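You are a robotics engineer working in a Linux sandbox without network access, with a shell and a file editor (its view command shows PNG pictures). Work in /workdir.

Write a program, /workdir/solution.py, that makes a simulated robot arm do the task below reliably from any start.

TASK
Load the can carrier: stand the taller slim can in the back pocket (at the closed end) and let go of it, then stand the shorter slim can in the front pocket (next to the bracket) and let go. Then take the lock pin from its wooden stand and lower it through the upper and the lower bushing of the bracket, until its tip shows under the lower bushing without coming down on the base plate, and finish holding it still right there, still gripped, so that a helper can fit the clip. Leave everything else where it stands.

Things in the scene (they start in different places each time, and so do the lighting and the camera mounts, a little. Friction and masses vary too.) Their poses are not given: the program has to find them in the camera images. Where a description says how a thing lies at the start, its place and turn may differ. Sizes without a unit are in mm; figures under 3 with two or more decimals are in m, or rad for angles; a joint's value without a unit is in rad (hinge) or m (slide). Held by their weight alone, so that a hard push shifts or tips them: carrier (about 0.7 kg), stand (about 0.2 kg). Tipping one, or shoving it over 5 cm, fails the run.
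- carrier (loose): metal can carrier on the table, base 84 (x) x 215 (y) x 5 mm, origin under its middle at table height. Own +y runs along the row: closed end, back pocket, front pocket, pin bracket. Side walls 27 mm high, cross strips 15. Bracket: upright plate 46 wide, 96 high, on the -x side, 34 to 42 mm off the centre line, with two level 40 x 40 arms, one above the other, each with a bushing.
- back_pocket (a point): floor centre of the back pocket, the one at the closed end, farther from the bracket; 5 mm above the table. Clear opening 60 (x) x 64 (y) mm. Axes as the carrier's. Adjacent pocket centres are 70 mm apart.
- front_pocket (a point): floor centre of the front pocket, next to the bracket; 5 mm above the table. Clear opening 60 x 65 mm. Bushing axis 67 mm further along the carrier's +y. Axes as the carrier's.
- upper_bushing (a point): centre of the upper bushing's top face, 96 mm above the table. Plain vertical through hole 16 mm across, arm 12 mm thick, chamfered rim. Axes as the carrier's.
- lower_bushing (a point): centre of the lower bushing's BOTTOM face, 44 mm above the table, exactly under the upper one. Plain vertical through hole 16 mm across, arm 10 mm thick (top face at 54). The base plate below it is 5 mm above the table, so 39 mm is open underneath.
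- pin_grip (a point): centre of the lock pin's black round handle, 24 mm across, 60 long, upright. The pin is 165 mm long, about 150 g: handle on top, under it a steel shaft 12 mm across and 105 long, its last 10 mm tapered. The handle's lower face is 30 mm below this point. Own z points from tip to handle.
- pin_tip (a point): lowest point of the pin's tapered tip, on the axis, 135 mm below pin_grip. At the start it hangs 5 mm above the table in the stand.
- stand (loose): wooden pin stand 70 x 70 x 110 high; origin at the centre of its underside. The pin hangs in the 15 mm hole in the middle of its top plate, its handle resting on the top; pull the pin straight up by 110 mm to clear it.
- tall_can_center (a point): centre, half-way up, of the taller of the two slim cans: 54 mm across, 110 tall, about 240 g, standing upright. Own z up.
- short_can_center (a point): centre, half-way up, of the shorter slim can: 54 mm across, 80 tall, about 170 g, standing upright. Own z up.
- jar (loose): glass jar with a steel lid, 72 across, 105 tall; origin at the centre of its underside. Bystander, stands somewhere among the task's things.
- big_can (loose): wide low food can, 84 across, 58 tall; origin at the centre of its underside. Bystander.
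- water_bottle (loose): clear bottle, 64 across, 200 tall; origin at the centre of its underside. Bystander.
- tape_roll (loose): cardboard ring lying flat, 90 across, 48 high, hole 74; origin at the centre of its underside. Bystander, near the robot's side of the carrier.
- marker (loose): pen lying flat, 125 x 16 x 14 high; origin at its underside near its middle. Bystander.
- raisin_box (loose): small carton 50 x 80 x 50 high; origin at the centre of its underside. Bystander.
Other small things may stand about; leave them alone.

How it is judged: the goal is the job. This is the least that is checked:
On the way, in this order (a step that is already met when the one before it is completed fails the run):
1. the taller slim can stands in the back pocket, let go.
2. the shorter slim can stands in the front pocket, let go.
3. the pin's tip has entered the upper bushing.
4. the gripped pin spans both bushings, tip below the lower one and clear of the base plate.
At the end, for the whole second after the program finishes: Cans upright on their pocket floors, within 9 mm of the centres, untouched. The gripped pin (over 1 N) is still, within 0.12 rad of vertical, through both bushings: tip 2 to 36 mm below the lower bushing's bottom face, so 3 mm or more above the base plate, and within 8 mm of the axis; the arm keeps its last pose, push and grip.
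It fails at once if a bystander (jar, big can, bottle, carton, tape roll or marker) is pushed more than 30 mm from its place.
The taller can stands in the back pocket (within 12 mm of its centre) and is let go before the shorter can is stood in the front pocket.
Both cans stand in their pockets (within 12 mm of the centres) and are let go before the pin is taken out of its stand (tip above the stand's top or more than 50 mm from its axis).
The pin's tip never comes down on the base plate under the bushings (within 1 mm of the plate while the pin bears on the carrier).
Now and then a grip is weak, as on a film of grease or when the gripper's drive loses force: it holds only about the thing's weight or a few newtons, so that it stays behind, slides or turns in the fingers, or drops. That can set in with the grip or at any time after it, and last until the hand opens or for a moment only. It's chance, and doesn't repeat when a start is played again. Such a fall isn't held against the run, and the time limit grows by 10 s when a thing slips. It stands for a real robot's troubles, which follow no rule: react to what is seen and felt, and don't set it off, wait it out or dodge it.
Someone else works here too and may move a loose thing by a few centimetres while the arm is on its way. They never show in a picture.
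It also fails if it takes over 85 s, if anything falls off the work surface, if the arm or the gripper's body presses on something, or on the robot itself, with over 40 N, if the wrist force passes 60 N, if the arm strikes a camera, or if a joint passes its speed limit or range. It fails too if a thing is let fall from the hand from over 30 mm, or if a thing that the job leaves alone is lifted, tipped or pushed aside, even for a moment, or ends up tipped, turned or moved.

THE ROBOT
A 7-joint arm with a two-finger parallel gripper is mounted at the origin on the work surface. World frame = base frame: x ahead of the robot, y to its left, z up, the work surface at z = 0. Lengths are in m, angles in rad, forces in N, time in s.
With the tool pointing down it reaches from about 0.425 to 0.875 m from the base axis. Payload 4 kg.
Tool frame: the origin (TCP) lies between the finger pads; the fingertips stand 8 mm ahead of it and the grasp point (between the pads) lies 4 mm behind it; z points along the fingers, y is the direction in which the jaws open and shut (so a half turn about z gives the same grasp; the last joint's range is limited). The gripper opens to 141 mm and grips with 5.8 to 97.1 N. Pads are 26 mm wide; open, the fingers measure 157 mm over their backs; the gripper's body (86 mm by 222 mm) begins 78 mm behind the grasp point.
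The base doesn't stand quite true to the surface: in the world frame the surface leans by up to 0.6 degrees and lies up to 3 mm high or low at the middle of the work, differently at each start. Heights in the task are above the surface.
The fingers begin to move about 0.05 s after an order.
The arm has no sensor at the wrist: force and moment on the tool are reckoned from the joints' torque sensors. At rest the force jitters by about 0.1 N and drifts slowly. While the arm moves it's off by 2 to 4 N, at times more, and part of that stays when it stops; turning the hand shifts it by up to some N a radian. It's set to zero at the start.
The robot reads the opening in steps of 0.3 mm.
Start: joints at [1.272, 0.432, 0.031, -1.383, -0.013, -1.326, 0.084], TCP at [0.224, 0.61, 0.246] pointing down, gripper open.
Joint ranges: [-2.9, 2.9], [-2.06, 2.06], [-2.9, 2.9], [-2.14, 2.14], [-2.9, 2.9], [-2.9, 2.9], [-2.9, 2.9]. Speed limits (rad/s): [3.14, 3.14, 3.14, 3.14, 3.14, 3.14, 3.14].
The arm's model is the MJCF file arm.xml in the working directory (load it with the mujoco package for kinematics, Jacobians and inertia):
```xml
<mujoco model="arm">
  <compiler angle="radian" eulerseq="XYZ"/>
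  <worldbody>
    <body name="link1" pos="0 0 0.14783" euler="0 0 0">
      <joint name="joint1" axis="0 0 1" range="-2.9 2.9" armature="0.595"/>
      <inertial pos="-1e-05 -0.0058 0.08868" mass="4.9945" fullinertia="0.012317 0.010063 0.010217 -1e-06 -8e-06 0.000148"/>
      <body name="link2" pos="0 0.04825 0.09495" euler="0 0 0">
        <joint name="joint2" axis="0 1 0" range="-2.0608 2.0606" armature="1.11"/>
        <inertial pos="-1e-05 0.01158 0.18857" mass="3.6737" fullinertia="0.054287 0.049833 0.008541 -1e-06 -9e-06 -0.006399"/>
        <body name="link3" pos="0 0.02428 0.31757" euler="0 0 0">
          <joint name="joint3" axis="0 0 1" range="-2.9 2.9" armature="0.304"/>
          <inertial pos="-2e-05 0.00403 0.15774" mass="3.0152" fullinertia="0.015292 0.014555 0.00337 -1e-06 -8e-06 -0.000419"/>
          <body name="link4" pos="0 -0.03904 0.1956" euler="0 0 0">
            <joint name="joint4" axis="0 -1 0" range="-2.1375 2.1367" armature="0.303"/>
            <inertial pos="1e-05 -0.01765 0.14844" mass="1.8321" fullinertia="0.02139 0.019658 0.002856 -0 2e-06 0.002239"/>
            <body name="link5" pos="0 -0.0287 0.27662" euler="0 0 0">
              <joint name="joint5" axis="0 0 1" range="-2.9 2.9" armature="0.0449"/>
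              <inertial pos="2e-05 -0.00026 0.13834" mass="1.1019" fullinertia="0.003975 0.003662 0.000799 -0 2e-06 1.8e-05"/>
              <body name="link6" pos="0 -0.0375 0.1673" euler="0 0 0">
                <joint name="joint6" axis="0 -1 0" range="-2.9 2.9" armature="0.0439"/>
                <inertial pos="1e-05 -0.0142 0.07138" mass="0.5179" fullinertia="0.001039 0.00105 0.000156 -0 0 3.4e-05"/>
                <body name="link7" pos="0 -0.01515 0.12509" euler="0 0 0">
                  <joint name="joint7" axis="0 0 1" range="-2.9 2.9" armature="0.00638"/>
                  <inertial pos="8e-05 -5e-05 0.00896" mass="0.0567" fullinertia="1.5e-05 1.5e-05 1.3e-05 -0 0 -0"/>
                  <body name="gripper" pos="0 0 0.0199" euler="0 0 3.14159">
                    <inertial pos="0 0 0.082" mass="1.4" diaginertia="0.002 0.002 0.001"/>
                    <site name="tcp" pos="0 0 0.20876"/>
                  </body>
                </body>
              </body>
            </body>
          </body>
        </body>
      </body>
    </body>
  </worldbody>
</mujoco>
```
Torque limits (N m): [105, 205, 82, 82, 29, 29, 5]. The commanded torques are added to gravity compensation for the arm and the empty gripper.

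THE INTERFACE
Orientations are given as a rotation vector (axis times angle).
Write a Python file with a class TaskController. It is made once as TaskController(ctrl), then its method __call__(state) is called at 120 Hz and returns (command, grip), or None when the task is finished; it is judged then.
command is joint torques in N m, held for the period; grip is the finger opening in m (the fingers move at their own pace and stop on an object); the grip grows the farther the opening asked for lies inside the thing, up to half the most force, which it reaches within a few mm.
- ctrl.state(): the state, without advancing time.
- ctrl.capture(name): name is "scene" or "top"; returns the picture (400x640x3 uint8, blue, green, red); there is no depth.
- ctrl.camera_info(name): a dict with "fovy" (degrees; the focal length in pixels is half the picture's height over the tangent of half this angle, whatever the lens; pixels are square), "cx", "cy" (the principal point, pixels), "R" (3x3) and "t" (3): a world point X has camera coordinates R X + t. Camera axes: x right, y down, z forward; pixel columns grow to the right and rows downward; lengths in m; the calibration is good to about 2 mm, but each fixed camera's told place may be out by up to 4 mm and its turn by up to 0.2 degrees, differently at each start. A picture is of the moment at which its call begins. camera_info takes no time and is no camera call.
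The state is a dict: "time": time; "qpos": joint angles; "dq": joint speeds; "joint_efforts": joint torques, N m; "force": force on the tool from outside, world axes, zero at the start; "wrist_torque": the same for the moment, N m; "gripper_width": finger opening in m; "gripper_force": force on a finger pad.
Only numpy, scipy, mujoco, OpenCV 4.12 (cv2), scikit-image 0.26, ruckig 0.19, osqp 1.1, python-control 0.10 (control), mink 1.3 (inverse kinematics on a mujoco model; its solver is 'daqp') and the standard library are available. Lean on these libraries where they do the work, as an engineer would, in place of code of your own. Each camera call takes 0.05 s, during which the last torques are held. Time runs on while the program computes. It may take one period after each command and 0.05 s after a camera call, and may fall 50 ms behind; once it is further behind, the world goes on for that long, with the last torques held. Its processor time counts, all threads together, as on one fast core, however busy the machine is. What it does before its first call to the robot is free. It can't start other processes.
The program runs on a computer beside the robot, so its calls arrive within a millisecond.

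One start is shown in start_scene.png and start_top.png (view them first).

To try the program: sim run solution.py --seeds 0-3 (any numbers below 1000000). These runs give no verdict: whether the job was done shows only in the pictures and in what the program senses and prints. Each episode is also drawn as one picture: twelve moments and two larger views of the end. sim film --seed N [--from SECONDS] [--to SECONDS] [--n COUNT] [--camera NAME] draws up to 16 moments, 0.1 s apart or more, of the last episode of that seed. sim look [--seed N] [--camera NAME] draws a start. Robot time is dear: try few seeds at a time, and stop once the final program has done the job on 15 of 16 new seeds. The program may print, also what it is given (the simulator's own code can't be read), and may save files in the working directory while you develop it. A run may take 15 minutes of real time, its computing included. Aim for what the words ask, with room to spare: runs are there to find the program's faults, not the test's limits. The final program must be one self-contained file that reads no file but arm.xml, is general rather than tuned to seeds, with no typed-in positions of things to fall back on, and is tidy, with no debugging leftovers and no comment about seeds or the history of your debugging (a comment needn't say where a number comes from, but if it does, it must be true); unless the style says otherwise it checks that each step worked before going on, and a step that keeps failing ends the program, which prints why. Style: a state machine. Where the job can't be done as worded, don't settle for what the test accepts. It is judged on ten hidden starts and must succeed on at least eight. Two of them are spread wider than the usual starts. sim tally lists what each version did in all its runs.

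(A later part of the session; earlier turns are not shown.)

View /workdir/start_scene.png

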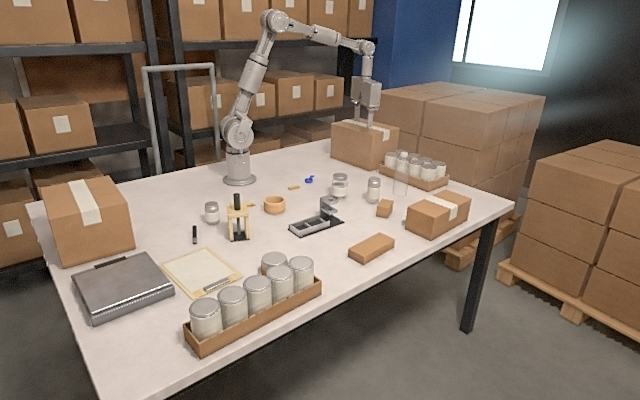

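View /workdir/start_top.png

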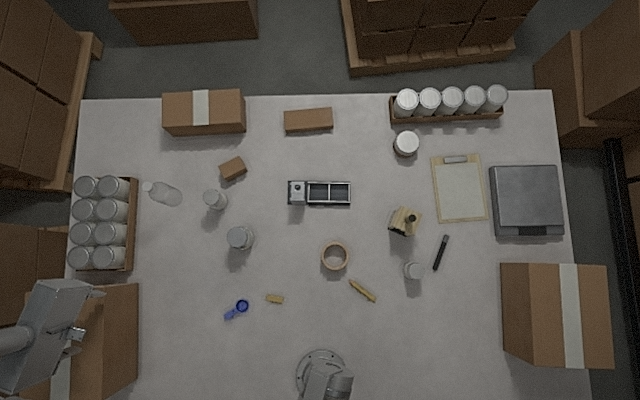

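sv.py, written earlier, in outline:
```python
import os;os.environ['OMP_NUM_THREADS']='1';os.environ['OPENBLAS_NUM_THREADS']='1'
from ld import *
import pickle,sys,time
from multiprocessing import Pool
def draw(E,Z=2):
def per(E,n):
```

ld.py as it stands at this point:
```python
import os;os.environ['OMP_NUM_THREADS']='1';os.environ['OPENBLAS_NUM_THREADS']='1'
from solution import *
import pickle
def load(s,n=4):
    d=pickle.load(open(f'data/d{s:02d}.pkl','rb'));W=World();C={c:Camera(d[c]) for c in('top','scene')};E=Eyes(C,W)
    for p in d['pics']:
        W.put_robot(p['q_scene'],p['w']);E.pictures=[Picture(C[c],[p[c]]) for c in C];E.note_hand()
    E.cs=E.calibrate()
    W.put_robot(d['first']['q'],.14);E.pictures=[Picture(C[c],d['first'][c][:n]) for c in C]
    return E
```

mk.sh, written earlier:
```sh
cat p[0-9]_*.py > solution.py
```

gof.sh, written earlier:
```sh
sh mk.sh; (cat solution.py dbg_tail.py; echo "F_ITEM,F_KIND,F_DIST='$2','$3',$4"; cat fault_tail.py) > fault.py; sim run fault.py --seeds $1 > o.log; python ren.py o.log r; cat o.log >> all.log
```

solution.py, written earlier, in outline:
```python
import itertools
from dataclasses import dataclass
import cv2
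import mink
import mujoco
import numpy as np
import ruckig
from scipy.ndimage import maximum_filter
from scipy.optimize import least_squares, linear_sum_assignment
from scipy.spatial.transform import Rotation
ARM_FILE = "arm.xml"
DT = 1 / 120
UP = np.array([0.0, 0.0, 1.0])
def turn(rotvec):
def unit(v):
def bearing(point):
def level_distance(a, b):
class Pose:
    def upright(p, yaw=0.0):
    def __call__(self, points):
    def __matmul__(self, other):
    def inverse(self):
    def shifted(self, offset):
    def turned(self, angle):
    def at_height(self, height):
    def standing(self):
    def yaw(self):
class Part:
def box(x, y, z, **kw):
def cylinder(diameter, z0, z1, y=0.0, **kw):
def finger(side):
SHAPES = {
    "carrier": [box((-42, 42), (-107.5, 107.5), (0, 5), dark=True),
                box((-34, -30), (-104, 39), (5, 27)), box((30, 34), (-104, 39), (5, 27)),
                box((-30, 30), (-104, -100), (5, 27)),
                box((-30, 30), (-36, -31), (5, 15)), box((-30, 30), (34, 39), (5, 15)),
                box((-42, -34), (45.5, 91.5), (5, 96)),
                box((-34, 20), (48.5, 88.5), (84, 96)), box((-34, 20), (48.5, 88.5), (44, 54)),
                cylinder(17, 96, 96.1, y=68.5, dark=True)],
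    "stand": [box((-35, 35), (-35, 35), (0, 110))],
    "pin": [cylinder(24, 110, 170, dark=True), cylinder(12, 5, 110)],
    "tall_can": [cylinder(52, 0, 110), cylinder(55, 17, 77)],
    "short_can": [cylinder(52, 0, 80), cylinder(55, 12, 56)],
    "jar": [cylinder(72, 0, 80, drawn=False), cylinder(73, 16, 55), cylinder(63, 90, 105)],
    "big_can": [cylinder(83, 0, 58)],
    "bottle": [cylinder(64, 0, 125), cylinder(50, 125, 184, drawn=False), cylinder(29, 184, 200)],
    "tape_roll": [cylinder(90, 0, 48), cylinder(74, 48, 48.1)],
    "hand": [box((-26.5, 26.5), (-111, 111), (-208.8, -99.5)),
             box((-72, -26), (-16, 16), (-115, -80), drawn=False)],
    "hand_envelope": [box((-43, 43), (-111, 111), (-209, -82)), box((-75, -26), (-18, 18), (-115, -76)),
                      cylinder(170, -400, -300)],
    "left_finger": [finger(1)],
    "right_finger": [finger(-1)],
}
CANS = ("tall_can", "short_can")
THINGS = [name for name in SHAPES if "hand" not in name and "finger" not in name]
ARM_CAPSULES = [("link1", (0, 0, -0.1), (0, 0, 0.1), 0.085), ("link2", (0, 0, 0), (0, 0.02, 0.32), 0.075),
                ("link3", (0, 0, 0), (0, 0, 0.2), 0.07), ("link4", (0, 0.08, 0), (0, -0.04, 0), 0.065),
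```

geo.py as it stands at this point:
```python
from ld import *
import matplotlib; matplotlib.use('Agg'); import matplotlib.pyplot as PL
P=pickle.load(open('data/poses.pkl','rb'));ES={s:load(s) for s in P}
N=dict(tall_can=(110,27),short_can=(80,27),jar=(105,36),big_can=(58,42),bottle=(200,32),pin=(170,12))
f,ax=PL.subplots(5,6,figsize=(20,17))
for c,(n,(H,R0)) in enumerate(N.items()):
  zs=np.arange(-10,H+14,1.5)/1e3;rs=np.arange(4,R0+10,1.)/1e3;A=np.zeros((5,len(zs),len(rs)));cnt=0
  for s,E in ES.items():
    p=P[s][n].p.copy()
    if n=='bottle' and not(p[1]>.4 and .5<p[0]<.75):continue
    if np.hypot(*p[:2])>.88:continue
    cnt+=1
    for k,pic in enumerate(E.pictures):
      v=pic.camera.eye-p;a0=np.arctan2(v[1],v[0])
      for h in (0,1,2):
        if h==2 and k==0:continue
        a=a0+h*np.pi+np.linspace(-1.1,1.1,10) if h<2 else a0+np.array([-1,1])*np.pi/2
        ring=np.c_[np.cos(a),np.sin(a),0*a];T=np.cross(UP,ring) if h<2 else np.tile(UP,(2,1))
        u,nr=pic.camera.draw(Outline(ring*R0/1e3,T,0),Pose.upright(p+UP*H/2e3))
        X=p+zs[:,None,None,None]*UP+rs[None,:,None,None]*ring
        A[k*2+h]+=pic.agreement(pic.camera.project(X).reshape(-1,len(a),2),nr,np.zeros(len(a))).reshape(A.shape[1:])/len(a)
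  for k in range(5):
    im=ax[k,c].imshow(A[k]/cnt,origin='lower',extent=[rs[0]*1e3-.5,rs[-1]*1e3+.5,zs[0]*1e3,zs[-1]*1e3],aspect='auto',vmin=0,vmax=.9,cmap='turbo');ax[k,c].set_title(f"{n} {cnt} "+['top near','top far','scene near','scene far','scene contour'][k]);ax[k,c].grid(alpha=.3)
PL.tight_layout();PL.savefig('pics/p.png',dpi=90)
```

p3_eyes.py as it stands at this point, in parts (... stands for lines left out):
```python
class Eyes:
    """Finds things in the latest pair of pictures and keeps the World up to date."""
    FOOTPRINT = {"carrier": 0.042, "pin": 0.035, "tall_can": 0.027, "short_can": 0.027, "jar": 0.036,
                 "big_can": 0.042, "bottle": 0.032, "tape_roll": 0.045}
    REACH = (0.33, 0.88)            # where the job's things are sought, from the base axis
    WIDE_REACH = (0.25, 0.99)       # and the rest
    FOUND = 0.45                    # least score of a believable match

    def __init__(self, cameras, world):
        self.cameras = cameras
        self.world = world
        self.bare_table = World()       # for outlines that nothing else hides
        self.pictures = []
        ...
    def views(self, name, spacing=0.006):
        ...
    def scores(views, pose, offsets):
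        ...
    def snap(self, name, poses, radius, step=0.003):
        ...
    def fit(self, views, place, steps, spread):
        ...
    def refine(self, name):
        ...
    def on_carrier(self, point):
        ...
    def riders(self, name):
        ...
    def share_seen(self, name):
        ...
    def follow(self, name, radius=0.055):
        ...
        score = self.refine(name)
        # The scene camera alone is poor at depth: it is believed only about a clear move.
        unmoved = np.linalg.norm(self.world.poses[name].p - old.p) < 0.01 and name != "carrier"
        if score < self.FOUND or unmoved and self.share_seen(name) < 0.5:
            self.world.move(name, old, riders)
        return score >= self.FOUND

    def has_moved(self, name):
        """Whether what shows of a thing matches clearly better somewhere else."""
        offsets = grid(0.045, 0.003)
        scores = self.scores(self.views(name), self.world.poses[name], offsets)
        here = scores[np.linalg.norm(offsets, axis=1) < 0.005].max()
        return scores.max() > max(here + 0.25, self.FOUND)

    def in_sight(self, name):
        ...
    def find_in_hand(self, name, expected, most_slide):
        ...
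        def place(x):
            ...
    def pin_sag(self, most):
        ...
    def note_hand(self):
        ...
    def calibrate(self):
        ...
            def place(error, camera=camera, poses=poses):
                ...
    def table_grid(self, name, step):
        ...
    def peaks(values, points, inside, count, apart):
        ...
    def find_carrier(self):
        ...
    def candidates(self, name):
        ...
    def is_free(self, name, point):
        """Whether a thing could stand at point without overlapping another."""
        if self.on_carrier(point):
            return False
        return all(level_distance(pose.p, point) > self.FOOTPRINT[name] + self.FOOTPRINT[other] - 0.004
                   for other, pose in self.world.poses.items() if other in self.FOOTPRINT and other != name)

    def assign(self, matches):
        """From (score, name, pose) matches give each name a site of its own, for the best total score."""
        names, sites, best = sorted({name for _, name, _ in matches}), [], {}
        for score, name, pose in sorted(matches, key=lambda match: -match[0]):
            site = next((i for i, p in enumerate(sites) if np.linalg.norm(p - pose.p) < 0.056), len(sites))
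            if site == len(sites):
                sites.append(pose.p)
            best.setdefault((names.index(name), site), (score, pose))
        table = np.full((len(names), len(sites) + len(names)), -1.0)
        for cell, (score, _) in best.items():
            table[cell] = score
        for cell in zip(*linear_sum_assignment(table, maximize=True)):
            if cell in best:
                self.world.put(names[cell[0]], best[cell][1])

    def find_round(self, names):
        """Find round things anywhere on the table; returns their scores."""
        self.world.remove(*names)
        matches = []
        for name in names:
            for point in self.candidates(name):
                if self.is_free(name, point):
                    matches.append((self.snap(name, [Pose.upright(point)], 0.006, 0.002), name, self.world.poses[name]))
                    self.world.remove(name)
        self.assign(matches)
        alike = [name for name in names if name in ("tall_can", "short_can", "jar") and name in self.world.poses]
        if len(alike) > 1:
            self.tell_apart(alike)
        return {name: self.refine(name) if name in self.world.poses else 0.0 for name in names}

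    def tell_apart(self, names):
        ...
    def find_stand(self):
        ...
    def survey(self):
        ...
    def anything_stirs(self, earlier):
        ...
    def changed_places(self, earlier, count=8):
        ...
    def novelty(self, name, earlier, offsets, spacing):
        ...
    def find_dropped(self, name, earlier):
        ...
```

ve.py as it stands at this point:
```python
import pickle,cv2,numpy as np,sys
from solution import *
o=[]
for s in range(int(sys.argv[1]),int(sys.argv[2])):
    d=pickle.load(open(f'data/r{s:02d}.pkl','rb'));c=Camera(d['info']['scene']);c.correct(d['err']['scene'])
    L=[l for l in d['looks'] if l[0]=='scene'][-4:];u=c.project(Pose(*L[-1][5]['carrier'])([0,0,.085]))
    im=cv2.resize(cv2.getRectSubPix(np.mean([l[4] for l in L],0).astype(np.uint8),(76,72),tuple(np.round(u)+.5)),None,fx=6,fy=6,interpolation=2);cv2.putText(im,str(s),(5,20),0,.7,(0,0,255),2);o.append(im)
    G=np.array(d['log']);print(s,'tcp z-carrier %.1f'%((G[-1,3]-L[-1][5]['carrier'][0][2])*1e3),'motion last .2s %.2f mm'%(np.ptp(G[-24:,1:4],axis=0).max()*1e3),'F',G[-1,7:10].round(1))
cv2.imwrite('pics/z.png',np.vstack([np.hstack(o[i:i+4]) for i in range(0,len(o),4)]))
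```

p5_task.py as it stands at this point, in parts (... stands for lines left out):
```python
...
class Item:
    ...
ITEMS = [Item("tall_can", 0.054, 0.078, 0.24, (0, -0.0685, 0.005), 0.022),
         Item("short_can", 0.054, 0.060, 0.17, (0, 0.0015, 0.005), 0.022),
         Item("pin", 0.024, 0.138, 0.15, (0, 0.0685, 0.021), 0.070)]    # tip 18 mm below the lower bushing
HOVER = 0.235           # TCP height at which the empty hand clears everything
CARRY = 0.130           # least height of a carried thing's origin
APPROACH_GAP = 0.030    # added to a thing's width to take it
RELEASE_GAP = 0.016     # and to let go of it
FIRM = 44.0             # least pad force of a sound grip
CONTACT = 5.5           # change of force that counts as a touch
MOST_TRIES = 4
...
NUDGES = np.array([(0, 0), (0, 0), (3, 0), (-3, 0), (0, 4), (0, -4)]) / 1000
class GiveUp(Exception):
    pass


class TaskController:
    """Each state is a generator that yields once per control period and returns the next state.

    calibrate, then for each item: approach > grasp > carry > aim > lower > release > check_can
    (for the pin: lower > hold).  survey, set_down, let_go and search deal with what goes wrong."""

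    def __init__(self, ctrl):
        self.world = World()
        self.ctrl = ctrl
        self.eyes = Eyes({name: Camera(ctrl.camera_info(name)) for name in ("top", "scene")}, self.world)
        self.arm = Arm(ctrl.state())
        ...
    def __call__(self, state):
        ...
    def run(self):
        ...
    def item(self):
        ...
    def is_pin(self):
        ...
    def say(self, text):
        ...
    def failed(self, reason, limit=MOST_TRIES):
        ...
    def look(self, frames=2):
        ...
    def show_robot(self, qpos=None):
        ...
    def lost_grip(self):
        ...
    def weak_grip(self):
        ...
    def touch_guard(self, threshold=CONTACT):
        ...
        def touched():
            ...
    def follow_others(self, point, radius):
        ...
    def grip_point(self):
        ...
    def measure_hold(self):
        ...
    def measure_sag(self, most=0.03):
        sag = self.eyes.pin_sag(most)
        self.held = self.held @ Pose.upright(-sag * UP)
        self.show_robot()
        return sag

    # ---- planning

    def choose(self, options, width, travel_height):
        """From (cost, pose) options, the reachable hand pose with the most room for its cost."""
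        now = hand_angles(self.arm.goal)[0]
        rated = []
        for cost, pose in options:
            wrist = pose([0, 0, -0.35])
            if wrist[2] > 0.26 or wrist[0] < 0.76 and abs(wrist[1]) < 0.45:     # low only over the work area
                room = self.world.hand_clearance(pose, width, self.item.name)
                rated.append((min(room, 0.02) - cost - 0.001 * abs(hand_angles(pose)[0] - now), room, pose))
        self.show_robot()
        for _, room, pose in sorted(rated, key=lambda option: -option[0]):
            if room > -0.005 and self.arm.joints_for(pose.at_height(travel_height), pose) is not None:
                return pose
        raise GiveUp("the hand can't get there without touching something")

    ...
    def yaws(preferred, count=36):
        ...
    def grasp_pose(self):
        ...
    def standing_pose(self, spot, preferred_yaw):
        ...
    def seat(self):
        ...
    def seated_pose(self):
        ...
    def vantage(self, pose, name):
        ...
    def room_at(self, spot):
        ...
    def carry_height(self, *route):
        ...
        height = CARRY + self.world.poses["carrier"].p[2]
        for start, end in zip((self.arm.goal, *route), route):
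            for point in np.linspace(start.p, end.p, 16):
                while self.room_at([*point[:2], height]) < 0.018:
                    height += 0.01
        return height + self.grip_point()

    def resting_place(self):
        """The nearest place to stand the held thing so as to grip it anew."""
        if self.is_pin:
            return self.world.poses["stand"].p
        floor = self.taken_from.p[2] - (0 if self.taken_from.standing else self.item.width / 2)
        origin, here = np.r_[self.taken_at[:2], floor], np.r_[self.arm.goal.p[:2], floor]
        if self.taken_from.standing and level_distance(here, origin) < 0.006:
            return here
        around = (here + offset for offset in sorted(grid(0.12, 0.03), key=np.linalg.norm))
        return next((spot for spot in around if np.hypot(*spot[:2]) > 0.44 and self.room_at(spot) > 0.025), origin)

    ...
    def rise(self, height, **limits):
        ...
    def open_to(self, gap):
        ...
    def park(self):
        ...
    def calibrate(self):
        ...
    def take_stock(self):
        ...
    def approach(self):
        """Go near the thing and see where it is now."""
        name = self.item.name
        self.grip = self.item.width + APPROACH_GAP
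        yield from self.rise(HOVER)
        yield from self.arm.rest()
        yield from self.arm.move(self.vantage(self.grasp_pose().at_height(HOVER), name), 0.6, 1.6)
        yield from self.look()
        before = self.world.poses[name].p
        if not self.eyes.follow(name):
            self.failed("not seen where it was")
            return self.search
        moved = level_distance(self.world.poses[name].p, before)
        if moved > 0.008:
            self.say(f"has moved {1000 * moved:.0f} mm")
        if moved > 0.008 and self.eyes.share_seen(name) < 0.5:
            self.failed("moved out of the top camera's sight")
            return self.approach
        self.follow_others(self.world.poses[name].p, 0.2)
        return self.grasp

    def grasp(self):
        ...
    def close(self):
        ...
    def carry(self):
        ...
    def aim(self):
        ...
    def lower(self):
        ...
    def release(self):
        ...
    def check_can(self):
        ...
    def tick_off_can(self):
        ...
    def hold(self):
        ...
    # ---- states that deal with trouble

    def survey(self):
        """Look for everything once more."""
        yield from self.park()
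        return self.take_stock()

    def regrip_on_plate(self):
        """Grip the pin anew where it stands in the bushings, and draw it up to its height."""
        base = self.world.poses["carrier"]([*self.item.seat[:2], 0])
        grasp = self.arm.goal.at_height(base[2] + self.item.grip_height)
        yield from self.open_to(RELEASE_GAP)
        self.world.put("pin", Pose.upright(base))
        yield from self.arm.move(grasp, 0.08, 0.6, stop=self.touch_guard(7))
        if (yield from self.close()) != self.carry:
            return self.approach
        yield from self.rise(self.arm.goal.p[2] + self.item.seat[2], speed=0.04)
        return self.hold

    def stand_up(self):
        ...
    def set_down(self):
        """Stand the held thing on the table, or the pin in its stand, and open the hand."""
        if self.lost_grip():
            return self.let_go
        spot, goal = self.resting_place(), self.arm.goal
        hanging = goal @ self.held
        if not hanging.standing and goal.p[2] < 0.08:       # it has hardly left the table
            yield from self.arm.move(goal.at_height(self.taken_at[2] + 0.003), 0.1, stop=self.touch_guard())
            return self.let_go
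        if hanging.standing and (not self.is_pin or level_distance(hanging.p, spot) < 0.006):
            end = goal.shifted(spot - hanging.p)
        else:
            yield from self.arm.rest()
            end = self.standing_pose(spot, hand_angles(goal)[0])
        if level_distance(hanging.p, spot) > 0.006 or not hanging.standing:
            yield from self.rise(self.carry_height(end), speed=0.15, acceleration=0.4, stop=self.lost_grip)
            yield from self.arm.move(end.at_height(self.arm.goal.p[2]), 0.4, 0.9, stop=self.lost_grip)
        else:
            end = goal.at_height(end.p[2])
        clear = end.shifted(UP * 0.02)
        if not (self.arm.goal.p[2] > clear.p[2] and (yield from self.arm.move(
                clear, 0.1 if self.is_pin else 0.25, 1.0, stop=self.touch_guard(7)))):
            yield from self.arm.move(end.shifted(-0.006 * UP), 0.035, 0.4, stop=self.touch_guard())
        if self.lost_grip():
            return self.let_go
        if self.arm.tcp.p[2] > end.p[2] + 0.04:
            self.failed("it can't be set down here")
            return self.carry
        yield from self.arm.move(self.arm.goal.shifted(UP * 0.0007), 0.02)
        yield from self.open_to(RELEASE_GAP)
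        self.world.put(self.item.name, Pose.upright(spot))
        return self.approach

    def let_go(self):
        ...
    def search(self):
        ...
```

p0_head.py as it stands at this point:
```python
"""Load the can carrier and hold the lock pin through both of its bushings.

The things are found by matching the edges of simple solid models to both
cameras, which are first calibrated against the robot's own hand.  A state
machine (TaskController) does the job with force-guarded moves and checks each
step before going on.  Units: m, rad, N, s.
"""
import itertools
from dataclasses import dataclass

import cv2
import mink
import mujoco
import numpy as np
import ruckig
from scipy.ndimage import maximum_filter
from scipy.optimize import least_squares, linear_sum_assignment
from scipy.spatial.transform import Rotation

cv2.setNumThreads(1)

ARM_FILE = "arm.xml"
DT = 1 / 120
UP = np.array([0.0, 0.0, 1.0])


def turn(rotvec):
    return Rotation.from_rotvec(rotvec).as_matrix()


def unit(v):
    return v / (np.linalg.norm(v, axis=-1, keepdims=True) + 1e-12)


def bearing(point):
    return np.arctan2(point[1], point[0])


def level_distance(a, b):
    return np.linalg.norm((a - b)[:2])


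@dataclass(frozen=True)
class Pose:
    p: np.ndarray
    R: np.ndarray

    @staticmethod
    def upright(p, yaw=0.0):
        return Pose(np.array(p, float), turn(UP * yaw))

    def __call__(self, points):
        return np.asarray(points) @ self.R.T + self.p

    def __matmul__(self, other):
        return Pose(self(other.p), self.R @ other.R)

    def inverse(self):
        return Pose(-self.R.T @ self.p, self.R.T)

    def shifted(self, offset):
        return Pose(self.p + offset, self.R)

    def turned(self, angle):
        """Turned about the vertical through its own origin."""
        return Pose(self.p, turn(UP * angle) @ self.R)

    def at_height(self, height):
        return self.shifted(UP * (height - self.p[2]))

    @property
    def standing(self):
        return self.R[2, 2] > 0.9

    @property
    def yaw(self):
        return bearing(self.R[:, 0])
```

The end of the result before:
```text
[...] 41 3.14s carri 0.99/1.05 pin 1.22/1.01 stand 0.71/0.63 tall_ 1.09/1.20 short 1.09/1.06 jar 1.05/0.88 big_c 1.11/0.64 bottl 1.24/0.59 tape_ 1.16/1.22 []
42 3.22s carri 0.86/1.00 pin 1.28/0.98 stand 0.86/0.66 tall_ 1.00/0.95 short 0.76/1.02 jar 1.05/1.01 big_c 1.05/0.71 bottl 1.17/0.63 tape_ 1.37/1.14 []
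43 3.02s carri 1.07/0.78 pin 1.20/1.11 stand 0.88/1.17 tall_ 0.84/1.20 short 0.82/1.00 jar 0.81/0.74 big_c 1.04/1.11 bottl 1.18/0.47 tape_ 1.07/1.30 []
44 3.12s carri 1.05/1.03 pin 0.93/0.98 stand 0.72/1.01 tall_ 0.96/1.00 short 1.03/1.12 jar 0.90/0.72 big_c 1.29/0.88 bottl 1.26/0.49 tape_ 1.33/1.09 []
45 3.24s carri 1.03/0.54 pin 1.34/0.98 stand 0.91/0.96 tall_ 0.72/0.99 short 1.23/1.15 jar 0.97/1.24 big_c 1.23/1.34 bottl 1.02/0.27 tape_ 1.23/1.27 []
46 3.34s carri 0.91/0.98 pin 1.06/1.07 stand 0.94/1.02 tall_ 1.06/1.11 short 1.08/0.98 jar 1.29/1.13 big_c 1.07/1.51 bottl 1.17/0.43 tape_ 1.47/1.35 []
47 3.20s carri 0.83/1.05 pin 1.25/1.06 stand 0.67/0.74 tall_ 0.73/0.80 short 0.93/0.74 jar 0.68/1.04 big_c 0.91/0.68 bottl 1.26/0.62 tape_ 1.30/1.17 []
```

```bash
cd /workdir && cp data/poses_new.pkl data/poses.pkl; cat > t40.py <<'E'
from sv import *
import solution as S
P=pickle.load(open('data/poses.pkl','rb'))
def var(k):
    T={}
    for n,h,l in (('tall_can',110,(17,77)),('short_can',80,(12,56))):
        lab=cylinder(55,*l)
        T[n]=[[cylinder(52,0,h),lab],[cylinder(50,0,h),lab],[cylinder(48,0,h),lab],[cylinder(54,0,h-4,drawn=False),cylinder(48,h-4,h),lab],[cylinder(53,0,h-4),cylinder(48,h-.1,h),lab],[cylinder(53,2,h-2),lab]][k]
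    S.SHAPES.update(T)
def f(a):
    k,s=a;var(k);E=load(s,3);W=E.world
    for n,p in P[s].items():
        if n in COL:W.put(n,p)
    r=[]
    for n in CANS:
        tr=E.snap(n,[P[s][n].at_height(P[s]['carrier'].p[2])],.006,.002);p=W.poses[n];E.refine(n);dz=W.poses[n].p[2]-P[s]['carrier'].p[2];d=level_distance(W.poses[n].p,P[s][n].p);W.remove(n);fa=0
        for c in E.candidates(n):
            if E.is_free(n,c) and level_distance(c,p.p)>.05:fa=max(fa,E.snap(n,[Pose.upright(c)],.006,.002));W.remove(n)
        W.put(n,P[s][n]);r.append((tr,fa,dz*1e3,d*1e3))
    return r
np.set_printoptions(precision=2,suppress=True,linewidth=200)
for k in range(6):
    R=np.array(Pool(4).map(f,[(k,s) for s in range(48)])).reshape(-1,4)
    print(k,'true',R[:,0].mean().round(2),'false',R[:,1].mean().round(2),R[:,1].max().round(2),'margins',np.sort(R[:,0]-R[:,1])[:8],'dz',R[:,2].mean().round(1),R[:,2].std().round(1),'d',R[:,3].mean().round(1),R[:,3].max().round(1))
E
python t40.py
```

```text
0 true 0.93 false 0.47 0.66 margins [0.07 0.1  0.12 0.16 0.24 0.25 0.27 0.27] dz -1.2 1.7 d 0.2 4.0
1 true 0.96 false 0.48 0.73 margins [0.06 0.15 0.17 0.22 0.25 0.25 0.26 0.26] dz -1.5 1.6 d 1.0 7.1
2 true 0.97 false 0.45 0.78 margins [0.04 0.12 0.13 0.16 0.26 0.29 0.31 0.31] dz -1.6 1.6 d 1.4 5.9
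3 true 0.99 false 0.48 0.74 margins [-0.01  0.03  0.05  0.14  0.14  0.18  0.19  0.2 ] dz -0.5 1.6 d 1.7 5.2
4 true 0.97 false 0.45 0.89 margins [-0.03  0.04  0.15  0.16  0.19  0.23  0.23  0.26] dz -1.3 1.7 d 1.3 4.1
5 true 0.91 false 0.47 0.75 margins [0.06 0.07 0.11 0.15 0.17 0.2  0.21 0.21] dz -0.6 1.8 d 0.9 6.4
```

```bash
cd /workdir && cat > t41.py <<'E'
from sv import *
P=pickle.load(open('data/poses.pkl','rb'))
def tint(E,n):
    top=E.pictures[0];p=E.world.poses[n]
    c=top.sample(top.colour,top.camera.project(p(grid(.016,.004)+length_of(n)*UP))[None])[0]
    t=np.median(top.colour[140:290:4,150:450:4].reshape(-1,3),0)
    l=np.log((c+5)/(t+5));return np.ptp(np.median(l,0)), np.median(l.mean(1)), l.mean(1).std()
def f(s):
    E=load(s,3);W=E.world
    for n,p in P[s].items():
        if n in COL:W.put(n,p)
    r=[]
    for n in CANS:
        tr=E.snap(n,[P[s][n].at_height(P[s]['carrier'].p[2])],.006,.002);p=W.poses[n];tt=tint(E,n);pt=per(E,n);W.remove(n);fa=[]
        for c in E.candidates(n):
            if E.is_free(n,c) and level_distance(c,p.p)>.05:fa.append((E.snap(n,[Pose.upright(c)],.006,.002),c,np.array(per(E,n)),np.array(tint(E,n))));W.remove(n)
        W.put(n,P[s][n]);r.append((s,n,tr,np.array(pt),np.array(tt),max(fa,key=lambda x:x[0])))
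    return r
np.set_printoptions(precision=2,suppress=True,linewidth=200)
R=sum(Pool(4).map(f,range(48)),[])
for r in sorted(R,key=lambda r:r[2]-r[5][0])[:14]:print(r[0],r[1],'%.2f'%r[2],r[3],r[4],'| %.2f'%r[5][0],*r[5][1:])
print('true tint',np.quantile([r[4] for r in R],[0,.5,.9,1],axis=0))
for r in sorted(R,key=lambda r:-r[5][0])[:20]:print(r[0],r[1],'| %.2f'%r[5][0],*r[5][1:])
E
python t41.py
```

```text
33 short_can 0.57 [0.83 0.04] [0.09 0.02 0.03] | 0.50 [ 0.76 -0.08  0.  ] [0.54 0.44] [ 0.39 -0.26  0.02]
24 short_can 0.68 [0.77 0.68] [ 0.06 -0.1   0.02] | 0.58 [0.84 0.26 0.  ] [0.46 0.63] [ 0.43 -0.22  0.24]
26 short_can 0.60 [0.54 0.67] [ 0.03 -0.2   0.01] | 0.48 [ 0.84  0.27 -0.  ] [0.41 0.54] [ 0.42 -0.48  0.06]
24 tall_can 0.62 [0.62 0.78] [ 0.06 -0.12  0.02] | 0.46 [0.84 0.27 0.  ] [0.5  0.44] [ 0.43 -0.22  0.02]
3 tall_can 0.78 [0.78 0.83] [0.06 0.1  0.03] | 0.54 [ 0.84  0.27 -0.  ] [0.63 0.43] [ 0.31 -0.23  0.02]
28 short_can 0.91 [0.84 0.9 ] [0.08 0.05 0.01] | 0.66 [ 0.5 -0.1  0. ] [0.79 0.44] [ 0.01 -0.34  0.04]
4 short_can 0.79 [0.88 0.75] [0.04 0.12 0.01] | 0.53 [0.71 0.25 0.  ] [0.68 0.37] [ 0.37 -0.48  0.02]
8 short_can 0.69 [0.74 0.68] [0.07 0.17 0.03] | 0.42 [0.73 0.3  0.  ] [0.53 0.25] [ 0.42 -0.51  0.01]
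45 tall_can 0.89 [0.72 0.95] [0.05 0.01 0.02] | 0.62 [0.56 0.16 0.  ] [0.42 0.78] [ 0.   -0.28  0.03]
20 short_can 0.76 [0.94 0.53] [ 0.05 -0.12  0.02] | 0.48 [0.84 0.27 0.  ] [0.45 0.48] [ 0.37 -0.41  0.02]
34 short_can 0.80 [0.81 0.82] [0.05 0.08 0.03] | 0.51 [ 0.69  0.25 -0.  ] [0.65 0.36] [ 0.34 -0.27  0.01]
18 short_can 0.94 [1.07 0.73] [0.1  0.03 0.02] | 0.65 [0.7  0.26 0.  ] [0.76 0.49] [ 0.37 -0.56  0.02]
6 short_can 0.77 [0.76 0.82] [ 0.03 -0.28  0.01] | 0.47 [0.84 0.27 0.  ] [0.37 0.51] [ 0.39 -0.5   0.04]
31 short_can 0.83 [0.96 0.77] [ 0.05 -0.09  0.01] | 0.53 [0.84 0.26 0.  ] [0.37 0.61] [ 0.42 -0.45  0.03]
true tint [[ 0.02 -0.39  0.01]
 [ 0.05  0.01  0.02]
 [ 0.08  0.29  0.03]
 [ 0.1   0.66  0.03]]
28 short_can | 0.66 [ 0.5 -0.1  0. ] [0.79 0.44] [ 0.01 -0.34  0.04]
18 short_can | 0.65 [0.7  0.26 0.  ] [0.76 0.49] [ 0.37 -0.56  0.02]
10 short_can | 0.62 [0.49 0.25 0.  ] [0.58 0.63] [ 0.01 -0.26  0.03]
45 tall_can | 0.62 [0.56 0.16 0.  ] [0.42 0.78] [ 0.   -0.28  0.03]
24 short_can | 0.58 [0.84 0.26 0.  ] [0.46 0.63] [ 0.43 -0.22  0.24]
3 short_can | 0.57 [ 0.84  0.26 -0.  ] [0.39 0.65] [ 0.31 -0.23  0.28]
45 short_can | 0.56 [ 0.55 -0.24  0.  ] [0.5  0.72] [ 0.   -0.23  0.03]
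17 short_can | 0.56 [0.84 0.26 0.  ] [0.37 0.65] [ 0.37 -0.41  0.16]
2 tall_can | 0.56 [ 0.51  0.18 -0.  ] [0.73 0.42] [ 0.01 -0.45  0.1 ]
28 tall_can | 0.56 [ 0.5 -0.1  0. ] [0.58 0.56] [ 0.01 -0.33  0.05]
2 short_can | 0.54 [ 0.84  0.26 -0.  ] [0.45 0.6 ] [ 0.41 -0.34  0.16]
3 tall_can | 0.54 [ 0.84  0.27 -0.  ] [0.63 0.43] [ 0.31 -0.23  0.02]
0 short_can | 0.53 [0.84 0.26 0.  ] [0.31 0.66] [ 0.41 -0.21  0.22]
0 tall_can | 0.53 [0.56 0.34 0.  ] [-0.01  0.97] [0.01 0.12 0.01]
30 tall_can | 0.53 [ 0.79 -0.08  0.  ] [0.47 0.66] [ 0.38 -0.41  0.01]
31 short_can | 0.53 [0.84 0.26 0.  ] [0.37 0.61] [ 0.42 -0.45  0.03]
4 short_can | 0.53 [0.71 0.25 0.  ] [0.68 0.37] [ 0.37 -0.48  0.02]
40 short_can | 0.53 [0.72 0.31 0.  ] [0.61 0.41] [ 0.35 -0.39  0.04]
30 short_can | 0.52 [ 0.41 -0.2   0.  ] [0.69 0.32] [ 0.01 -0.35  0.03]
9 short_can | 0.52 [ 0.72  0.22 -0.  ] [0.57 0.46] [ 0.36 -0.25  0.04]
```

```bash
cd /workdir && python - <<'E'
t=open('p3_eyes.py').read()
def sub(a,b):
    global t
    assert a in t,a
    t=t.replace(a,b)
sub('''                    matches.append((self.snap(name, [Pose.upright(point)], 0.006, 0.002), name, self.world.poses[name]))
''','''                    score = self.snap(name, [Pose.upright(point)], 0.006, 0.002)
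                    if name in self.LOOK_ALIKES:        # their lids are steel, not cardboard
                        score -= np.clip(self.tint(name) - 0.12, 0, 0.25)
                    matches.append((score, name, self.world.poses[name]))
''')
sub('''name in ("tall_can", "short_can", "jar") and name in''','''name in self.LOOK_ALIKES and name in''')
sub('''    FOUND = 0.45 ''','''    LOOK_ALIKES = ("jar", *CANS)
    FOUND = 0.45 ''')
sub('''    def assign(''','''    def tint(self, name):
        """How far the colour of a thing's top is both from grey and from the table's."""
        top = self.pictures[0]
        places, inside = self.table_grid(name, 0.02)
        lid = self.world.poses[name](grid(0.016, 0.004) + length_of(name) * UP)
        lid, table = (np.log(np.median(top.sample(top.colour, top.camera.project(points[None]))[0], axis=0) + 5)
                      for points in (lid, places[inside]))
        return min(np.ptp(lid), np.ptp(lid - table))

    def assign(''')
open('p3_eyes.py','w').write(t)
E
sh mk.sh; python sv.py 0 48 | grep -v '\[\]' | cut -c1-230
cat > t42.py <<'E'
from sv import *
def looks(s):
    d=pickle.load(open(f'data/r{s:02d}.pkl','rb'));G={}
    for l in d['looks']:G.setdefault(l[1],[]).append(l)
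    return d,[g for g in G.values()]
def setup(d,g,poses):
    W=World();C={c:Camera(d['info'][c]) for c in('top','scene')};E=Eyes(C,W)
    for c in C:C[c].correct(d['err'][c])
    E.pictures=[Picture(C[c],[l[4] for l in g if l[0]==c]) for c in C]
    for k,(p,R) in poses.items():W.put(k,Pose(p,R))
    W.put_robot(g[0][2],g[0][3]);return E
def f(s):
    d,G=looks(s);out=[]
    for g,nx in zip(G,G[1:]):
        if len(g)!=4 or len(nx)!=2 or 'pin' not in g[0][5]:continue
        w=g[0][3];P=nx[0][5];hand=P['hand'][0]
        if abs(w-.054)<.002 and abs(nx[0][3]-.054)<.002 and level_distance(P['pin'][0],P['stand'][0])<.01 and not any(level_distance(P[c][0],g[0][5]['hand'][0])<.05 and P[c][0][2]>.02 for c in CANS) and all(P[c][0][2]<.02 for c in CANS):n='pin'
        elif abs(w-.084)<.002:n=min(CANS,key=lambda c:level_distance(P[c][0],P['hand'][0]))if False else None
        else:continue
        if n is None:
            E=setup(d,nx,P);n=min(CANS,key=lambda c:level_distance(P[c][0],E.world.poses['hand'].p))
        E=setup(d,g,P);W=E.world;true=W.poses[n];sh=E.share_seen(n);pc=per(E,n);errs=[]
        for r in (.012,.02,.035):
            for a in np.arange(12)*np.pi/6:
                E2=E
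                for k,(p,R) in P.items():
                    if k in COL:W.put(k,Pose(p,R))
                W.move(n,true.shifted([r*np.cos(a),r*np.sin(a),0]),E.riders(n));b=W.poses[n].p
                ok=E.follow(n);e=level_distance(W.poses[n].p,true.p)
                again=level_distance(W.poses[n].p,b)>.008 and E.share_seen(n)<.5
                errs.append('n' if not ok else 'a' if again else '.' if e<.004 else 'x' if e<.009 else 'X')
        out.append('%d %s t=%.0f share %.2f %s %s'%(s,n,g[0][1],sh,np.round(pc,2),''.join(errs)))
    return out
if __name__=='__main__':
    for o in Pool(4).map(f,[38]+list(range(100,116))):print('\n'.join(o))
E
python t42.py
```

```text
38 short_can t=22 share 1.00 [0.75 1.34] ....................................
38 pin t=36 share 0.72 [0.02 1.02] .................X..................
38 pin t=39 share 0.72 [0.09 0.9 ] .aaaXXaaaa..aaaaXXaaaaa.aaaaaaaaaaaa
38 pin t=42 share 0.72 [1.19 0.97] ....................................
100 tall_can t=9 share 0.95 [1.07 1.21] ....................................
100 short_can t=22 share 0.83 [0.72 1.05] ....................................
100 pin t=35 share 0.73 [1.37 0.95] ....................................
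101 tall_can t=8 share 1.00 [1.23 1.04] ....................................
101 short_can t=23 share 1.00 [0.89 0.96] ....................................
101 pin t=38 share 0.70 [1.09 0.95] ....................................
101 pin t=44 share 0.70 [1.07 0.94] ....................................
102 tall_can t=8 share 0.92 [0.93 1.01] ....................................
102 short_can t=22 share 1.00 [0.95 1.01] ....................................
102 pin t=35 share 0.72 [0.98 0.96] ....................................
102 pin t=43 share 0.72 [1.   0.93] ....................................
103 tall_can t=8 share 0.98 [0.93 0.92] ....................................
103 short_can t=21 share 0.88 [0.93 0.72] ....................................
103 pin t=35 share 0.73 [1.25 0.97] ....................................
104 tall_can t=8 share 1.00 [0.86 0.87] .....x.x......................x.....
104 short_can t=22 share 0.97 [0.61 0.88] ....................................
104 pin t=35 share 0.70 [0.94 1.03] ....................................
105 tall_can t=8 share 0.97 [0.99 1.12] ....................................
105 tall_can t=10 share 0.95 [0.98 1.12] ....................................
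105 short_can t=24 share 1.00 [0.8  0.96] ....................................
105 pin t=37 share 0.72 [1.21 1.06] ....................................
106 tall_can t=8 share 0.86 [0.88 1.34] ....................................
106 short_can t=22 share 1.00 [1.04 1.1 ] ....................................
106 pin t=36 share 0.66 [0.99 0.84] ....................................
107 tall_can t=9 share 1.00 [1.01 0.94] ....................................
107 tall_can t=13 share 0.98 [0.95 0.94] ....................................
107 short_can t=27 share 1.00 [1.08 1.24] ....................................
107 pin t=41 share 0.70 [1.07 0.64] ....................................
108 tall_can t=8 share 0.95 [0.85 0.96] ....................................
108 short_can t=21 share 0.98 [0.95 1.02] ....................................
108 pin t=35 share 0.70 [1.14 0.98] ....................................
109 tall_can t=8 share 0.95 [1.06 1.17] ....................................
109 short_can t=23 share 1.00 [0.94 1.05] ....................................
109 pin t=37 share 0.70 [1.17 0.83] ....................................
110 tall_can t=8 share 0.91 [0.81 1.19] ....................................
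110 short_can t=22 share 0.98 [1.07 0.9 ] ....................................
110 pin t=36 share 0.72 [0.63 1.07] ....................................
110 pin t=43 share 0.72 [0.65 1.05] ....................................
111 tall_can t=8 share 1.00 [0.8  1.05] ....................................
111 short_can t=21 share 1.00 [0.62 1.07] ....................................
111 pin t=35 share 0.72 [1.28 0.96] ....................................
112 tall_can t=8 share 0.97 [0.76 0.88] ....................................
112 short_can t=22 share 0.95 [0.79 1.01] ....................................
112 pin t=34 share 0.70 [1.1  0.97] ....................................
113 tall_can t=8 share 1.00 [0.9  1.13] ....................................
113 tall_can t=13 share 1.00 [0.79 1.14] ....................................
113 short_can t=27 share 1.00 [0.86 0.85] ....................................
113 pin t=42 share 0.72 [1.09 0.95] ....................................
114 tall_can t=8 share 1.00 [0.98 0.98] ....................................
114 short_can t=23 share 1.00 [0.89 0.98] ....................................
114 pin t=36 share 0.70 [1.19 0.91] ....................................
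115 tall_can t=8 share 1.00 [0.76 0.86] ....................................
115 short_can t=22 share 1.00 [0.81 1.01] ....................................
115 pin t=35 share 0.72 [1.08 1.05] ....................................
```

```bash
cd /workdir && python - <<'E'
def patch(f,*pairs):
    t=open(f).read()
    for a,b in pairs:
        assert t.count(a)==1,a
        t=t.replace(a,b)
    open(f,'w').write(t)
patch('p3_eyes.py',('''    def has_moved(''','''    def top_disagrees(self, name):
        """Whether the top camera has a view of where a thing is believed to be, and doesn't show it there."""
        return (self.share_seen(name) > 0.5
                and self.scores(self.views(name, 0.004)[:1], self.world.poses[name], np.zeros((1, 3)))[0] < 0.3)

    def has_moved('''))
patch('p5_task.py',('''        if not self.eyes.follow(name):
            self.failed("not seen where it was")
            return self.search
''','''        if not self.eyes.follow(name) or self.eyes.top_disagrees(name):
            self.failed("not seen where it was")
            return self.step_back
'''),('''    def regrip_on_plate(''','''    def step_back(self):
        """Look for a thing that may have been moved to where the robot hid it."""
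        name = self.item.name
        yield from self.park()
        return self.approach if self.eyes.follow(name, 0.07) and not self.eyes.top_disagrees(name) else self.search

    def regrip_on_plate('''),
('survey, set_down, let_go and search deal with what goes wrong."""','The other states deal with what goes wrong."""'),
('''    def choose(self, options, width, travel_height):
        """From (cost, pose) options, the reachable hand pose with the most room for its cost."""''','''    def choose(self, options, width, travel_height):
        """From (cost, pose) options, the reachable hand pose with the most room for its cost."""'''))
E
cat f2_tail.py; cat gof.sh; cat p4_arm.py
```

```text

_Dev = TaskController
class TaskController(_Dev):
    seen=set(); t0=None; bias=0; weak=False
    def once(s,k):
        if k in s.seen: return False
        s.seen.add(k); print('FAULT',k); return True
    def aim(s):
        if MODE=='moved' and s.item.name!='tall_can' and s.once('carrier'+s.item.name):
            s.world.move('carrier',s.world.poses['carrier'].shifted(np.array([.025,-.02,0])).turned(.12),s.eyes.riders('carrier'))
        return (yield from super().aim())
    def approach(s):
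        if MODE=='moved' and s.item.name!='tall_can' and s.once('item'+s.item.name):
            n=s.item.name; s.world.move(n,s.world.poses[n].shifted(np.array([-.02,.028,0])),s.eyes.riders(n))
        return (yield from super().approach())
    def seat(s):
        p=super().seat()
        if MODE=='rim' and s.misses==0 and s.item.name!='short_can': p=p+[.012 if s.is_pin else .008,0,0]
        return p
    def hold(s):
        if MODE=='slide' and s.once('slide'): s.t0=s.arm.state['time']
        return (yield from super().hold())
    def __call__(s,st):
        r=super().__call__(st)
        if r and s.t0 and st['time']<s.t0+.22: r=(r[0],s.item.width+.002)
        return r
sh mk.sh; (cat solution.py dbg_tail.py; echo "F_ITEM,F_KIND,F_DIST='$2','$3',$4"; cat fault_tail.py) > fault.py; sim run fault.py --seeds $1 > o.log; python ren.py o.log r; cat o.log >> all.log
# ------------------------------------------------------------------ arm

def hand_pose(position, yaw, lean=0.0):
    """The hand pointing down, then leant about the jaws' axis, which stays level."""
    return Pose(np.array(position, float), turn(UP * yaw) @ np.diag([1.0, -1.0, -1.0]) @ turn([0, lean, 0]))


def hand_angles(pose):
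    """A hand pose's yaw, counted on from the bearing as the last joint does, and its lean."""
    spin = bearing(pose.R[:, 1]) + np.pi / 2 - bearing(pose.p)
    return np.array([bearing(pose.p) + (spin + np.pi) % (2 * np.pi) - np.pi, np.arctan2(pose.R[2, 0], -pose.R[2, 2])])


def between(start, end, share):
    angles = (1 - share) * hand_angles(start) + share * hand_angles(end)
    return hand_pose(start.p + share * (end.p - start.p), *angles)


class Arm:
    """Joint servo that follows a goal pose of the TCP.

    The gears have play, with angles read on the link side and speeds on the motor side.  The servo
    estimates the play and works on the motor angle, which keeps it from hunting."""
    STIFFNESS = np.array([2500, 4500, 1250, 1500, 200, 200, 25.0])
    DAMPING = np.array([44, 80, 22, 22, 3.2, 3.2, 0.4])
    DRY_FRICTION = np.array([1.7, 8.5, 1.8, 2.9, 0.6, 0.55, 0.12])
    VISCOUS_FRICTION = np.array([1.1, 3.6, 1.5, 2.8, 0.5, 0.7, 0.43])
    HAS_PLAY = np.array([1, 0, 1, 0, 1, 1, 0])      # gravity keeps joints 2 and 4 on one flank
    TORQUE_LIMIT = np.array([105, 205, 82, 82, 29, 29, 5.0])
    SPEED_LIMIT = 2.2

    def __init__(self, state):
        self.model = mujoco.MjModel.from_xml_path(ARM_FILE)
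        self.model.opt.gravity[:] = 0
        self.data = mujoco.MjData(self.model)
        self.reference = mink.Configuration(self.model, state["qpos"])
        self.reach = mink.FrameTask("tcp", "site", position_cost=1.0, orientation_cost=0.5)
        self.elbow_up = mink.PostureTask(self.model, cost=[0, 0, 0.02, 0, 0, 0, 0], gain=0.005)
        self.elbow_up.set_target(np.zeros(7))
        self.limits = [mink.ConfigurationLimit(self.model),
                       mink.VelocityLimit(self.model, {f"joint{i + 1}": self.SPEED_LIMIT for i in range(7)})]
        self.state = state
        self.speed, self.link_speed, self.play, self.integral = np.zeros((4, 7))
        self.force = np.zeros(3)
        self.payload = 0.0
        self.resting = True
        self.sense(state)
        self.goal = hand_pose(self.tcp.p, *hand_angles(self.tcp))

    def sense(self, state):
        elapsed = state["time"] - self.state["time"]
        if elapsed > 0:
            self.link_speed = (state["qpos"] - self.state["qpos"]) / elapsed
            slip = (state["dq"] + self.state["dq"]) / 2 - self.link_speed
            self.play = self.HAS_PLAY * np.clip(self.play * (1 - 6 * DT) + slip * DT, -0.007, 0.007)
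            self.force += 0.3 * (state["force"] - self.force)
        self.state = state
        self.data.qpos[:], self.data.qvel[:] = state["qpos"], self.speed
        mujoco.mj_forward(self.model, self.data)
        self.tcp = Pose(self.data.site_xpos[0].copy(), self.data.site_xmat[0].reshape(3, 3).copy())

    def step_towards(self, configuration, pose, period):
        self.reach.set_target(mink.SE3.from_rotation_and_translation(mink.SO3.from_matrix(pose.R), pose.p))
        speed = mink.solve_ik(configuration, [self.reach, self.elbow_up], period, "daqp",
                              damping=1e-5, limits=self.limits)
        configuration.integrate_inplace(speed, period)
        return speed

    def joints_for(self, *route):
        """The joint angles at the end of a route from the present goal, or None if it leaves the arm's
        reach, straightens the wrist or the elbow, or folds the hand against the forearm."""
        configuration = mink.Configuration(self.model, self.reference.q)
        for start, end in zip((self.goal, *route), route):
            for share in (0.25, 0.5, 0.75, 1.0):
                for _ in range(5):
                    self.step_towards(configuration, between(start, end, share), 10.0)
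                q = configuration.q
                if (np.linalg.norm(self.reach.compute_error(configuration)) > 0.002
                        or not -2.1 < q[5] < -0.45 or q[3] > -0.25 or abs(q[4]) > 2.4 or abs(q[6]) > 2.6):
                    return None
        return configuration.q

    def torque(self):
        jacobian = np.zeros((3, 7))
        mujoco.mj_jacSite(self.model, self.data, jacobian, None, 0)
        load = jacobian[2] * 9.81 * self.payload
        if self.resting:        # friction holds the arm, so this torque is safe to leave on for long
            return load
        error = self.reference.q - self.state["qpos"] - self.play
        next_speed = self.step_towards(self.reference, self.goal, DT)
        acceleration = np.clip((next_speed - self.speed) / DT, -20, 20)
        speed = (next_speed + self.speed) / 2
        inertial, link_damping = np.zeros((2, 7))
        lag = self.speed - self.link_speed
        mujoco.mj_mulM(self.model, self.data, inertial, acceleration)
        mujoco.mj_mulM(self.model, self.data, link_damping, lag)
        self.speed = next_speed
        self.integral = np.clip(self.integral + 2 * self.STIFFNESS * error * DT, -self.DRY_FRICTION, self.DRY_FRICTION)
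        torque = (load + inertial + self.data.qfrc_bias + self.integral
                  + self.STIFFNESS * error + self.DAMPING * (speed - self.state["dq"])
                  + 25 * (link_damping - self.model.dof_armature * lag)
                  + self.VISCOUS_FRICTION * speed + 0.7 * self.DRY_FRICTION * np.tanh(speed / 0.01))
        return np.clip(torque, -self.TORQUE_LIMIT, self.TORQUE_LIMIT)

    def move(self, target, speed=0.5, acceleration=1.2, stop=None):
        """Go straight to a pose.  Brakes as soon as stop() is true, and returns whether that happened."""
        start = self.goal
        swing = bearing(target.p) - bearing(start.p)
        (yaw, lean), (new_yaw, new_lean) = hand_angles(start), hand_angles(target)
        wrist = abs(new_yaw - yaw - swing) * (1 + max(abs(lean), abs(new_lean))) + 1.5 * abs(new_lean - lean)
        length = max(np.linalg.norm(target.p - start.p), 0.33 * wrist, 0.38 * abs(swing), 1e-6)
        generator, plan, step = ruckig.Ruckig(1, DT), ruckig.InputParameter(1), ruckig.OutputParameter(1)
        plan.target_position = [length]
        plan.max_velocity, plan.max_acceleration, plan.max_jerk = [speed], [acceleration], [8 * acceleration]
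        self.resting, stopped = False, False
        while True:
            if not stopped and stop and stop():
                stopped = True
                plan.control_interface = ruckig.ControlInterface.Velocity
                plan.max_acceleration, plan.max_jerk = [3.0], [80.0]
            working = generator.update(plan, step) == ruckig.Result.Working
            step.pass_to_input(plan)
            self.goal = between(start, target, step.new_position[0] / length)
            yield
            if not working:
                return stopped

    def wait(self, seconds):
        self.resting = False
        for _ in range(round(seconds / DT)):
            yield

    def settle(self, tolerance=0.0012, patience=0.7):
        """Wait, for a limited time, until the TCP is still and near its goal."""
        self.resting, calm = False, 0
        for _ in range(round(patience / DT)):
            near = np.linalg.norm(self.tcp.p - self.goal.p) < tolerance
            calm = calm + 1 if near and abs(self.link_speed[:6]).max() < 0.025 else 0
            if calm > 5:
                return
            yield

    def rest(self):
        """Leave the arm to its friction, so that the program can take pictures and think."""
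        if not self.resting:
            yield from self.settle(0.004, 0.4)
        self.resting = True
        self.speed = np.zeros(7)
        yield
```

```bash
cd /workdir && cat > pt.py <<'E'
def patch(f,*pairs):
    t=open(f).read()
    for a,b in pairs:
        assert t.count(a)==1,a
        t=t.replace(a,b)
    open(f,'w').write(t)
E
python - <<'E'
from pt import *
patch('p5_task.py',
('''    def resting_place(self):
        """The nearest place to stand the held thing so as to grip it anew."""
        if self.is_pin:
            return self.world.poses["stand"].p
''','''    def resting_places(self):
        """Where to stand the held thing so as to grip it anew, nearest first."""
        if self.is_pin:
            return [self.world.poses["stand"].p]
'''),
('''            return here
        around = (here + offset for offset in sorted(grid(0.12, 0.03), key=np.linalg.norm))
        return next((spot for spot in around if np.hypot(*spot[:2]) > 0.44 and self.room_at(spot) > 0.025), origin)
''','''            return [here]
        around = (here + offset for offset in sorted(grid(0.15, 0.03), key=np.linalg.norm))
        return [spot for spot in around if 0.44 < np.hypot(*spot[:2]) < 0.78 and abs(spot[1]) < 0.42
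                and self.room_at(spot) > 0.025] or [origin]

    def first_reachable(self, spots):
        """The first of some of the spots at which the held thing can be stood, and the TCP pose for it."""
        for spot in spots[::1 + len(spots) // 10]:
            with suppress(GiveUp):
                return spot, self.standing_pose(spot, hand_angles(self.arm.goal)[0])
        raise GiveUp("there is nowhere within reach to stand it")
'''),
('''        spot, goal = self.resting_place(), self.arm.goal
        hanging = goal @ self.held
''','''        spots, goal = self.resting_places(), self.arm.goal
        spot, hanging = spots[0], goal @ self.held
'''),
('''            end = self.standing_pose(spot, hand_angles(goal)[0])
''','''            spot, end = self.first_reachable(spots)
'''))
patch('p0_head.py',('import itertools\n','import itertools\nfrom contextlib import suppress\n'))
E
sh mk.sh; python - <<'E'
from ld import *
import time
E=load(3,3);E.survey();W=E.world
t=time.process_time()
for i in range(81):W.put('tall_can',Pose.upright([.5,.002*i,0]));W.clearance(['tall_can']);W.put_robot(np.zeros(7),.05)
print(time.process_time()-t)
E
```

```text
0.005484810000000007
```

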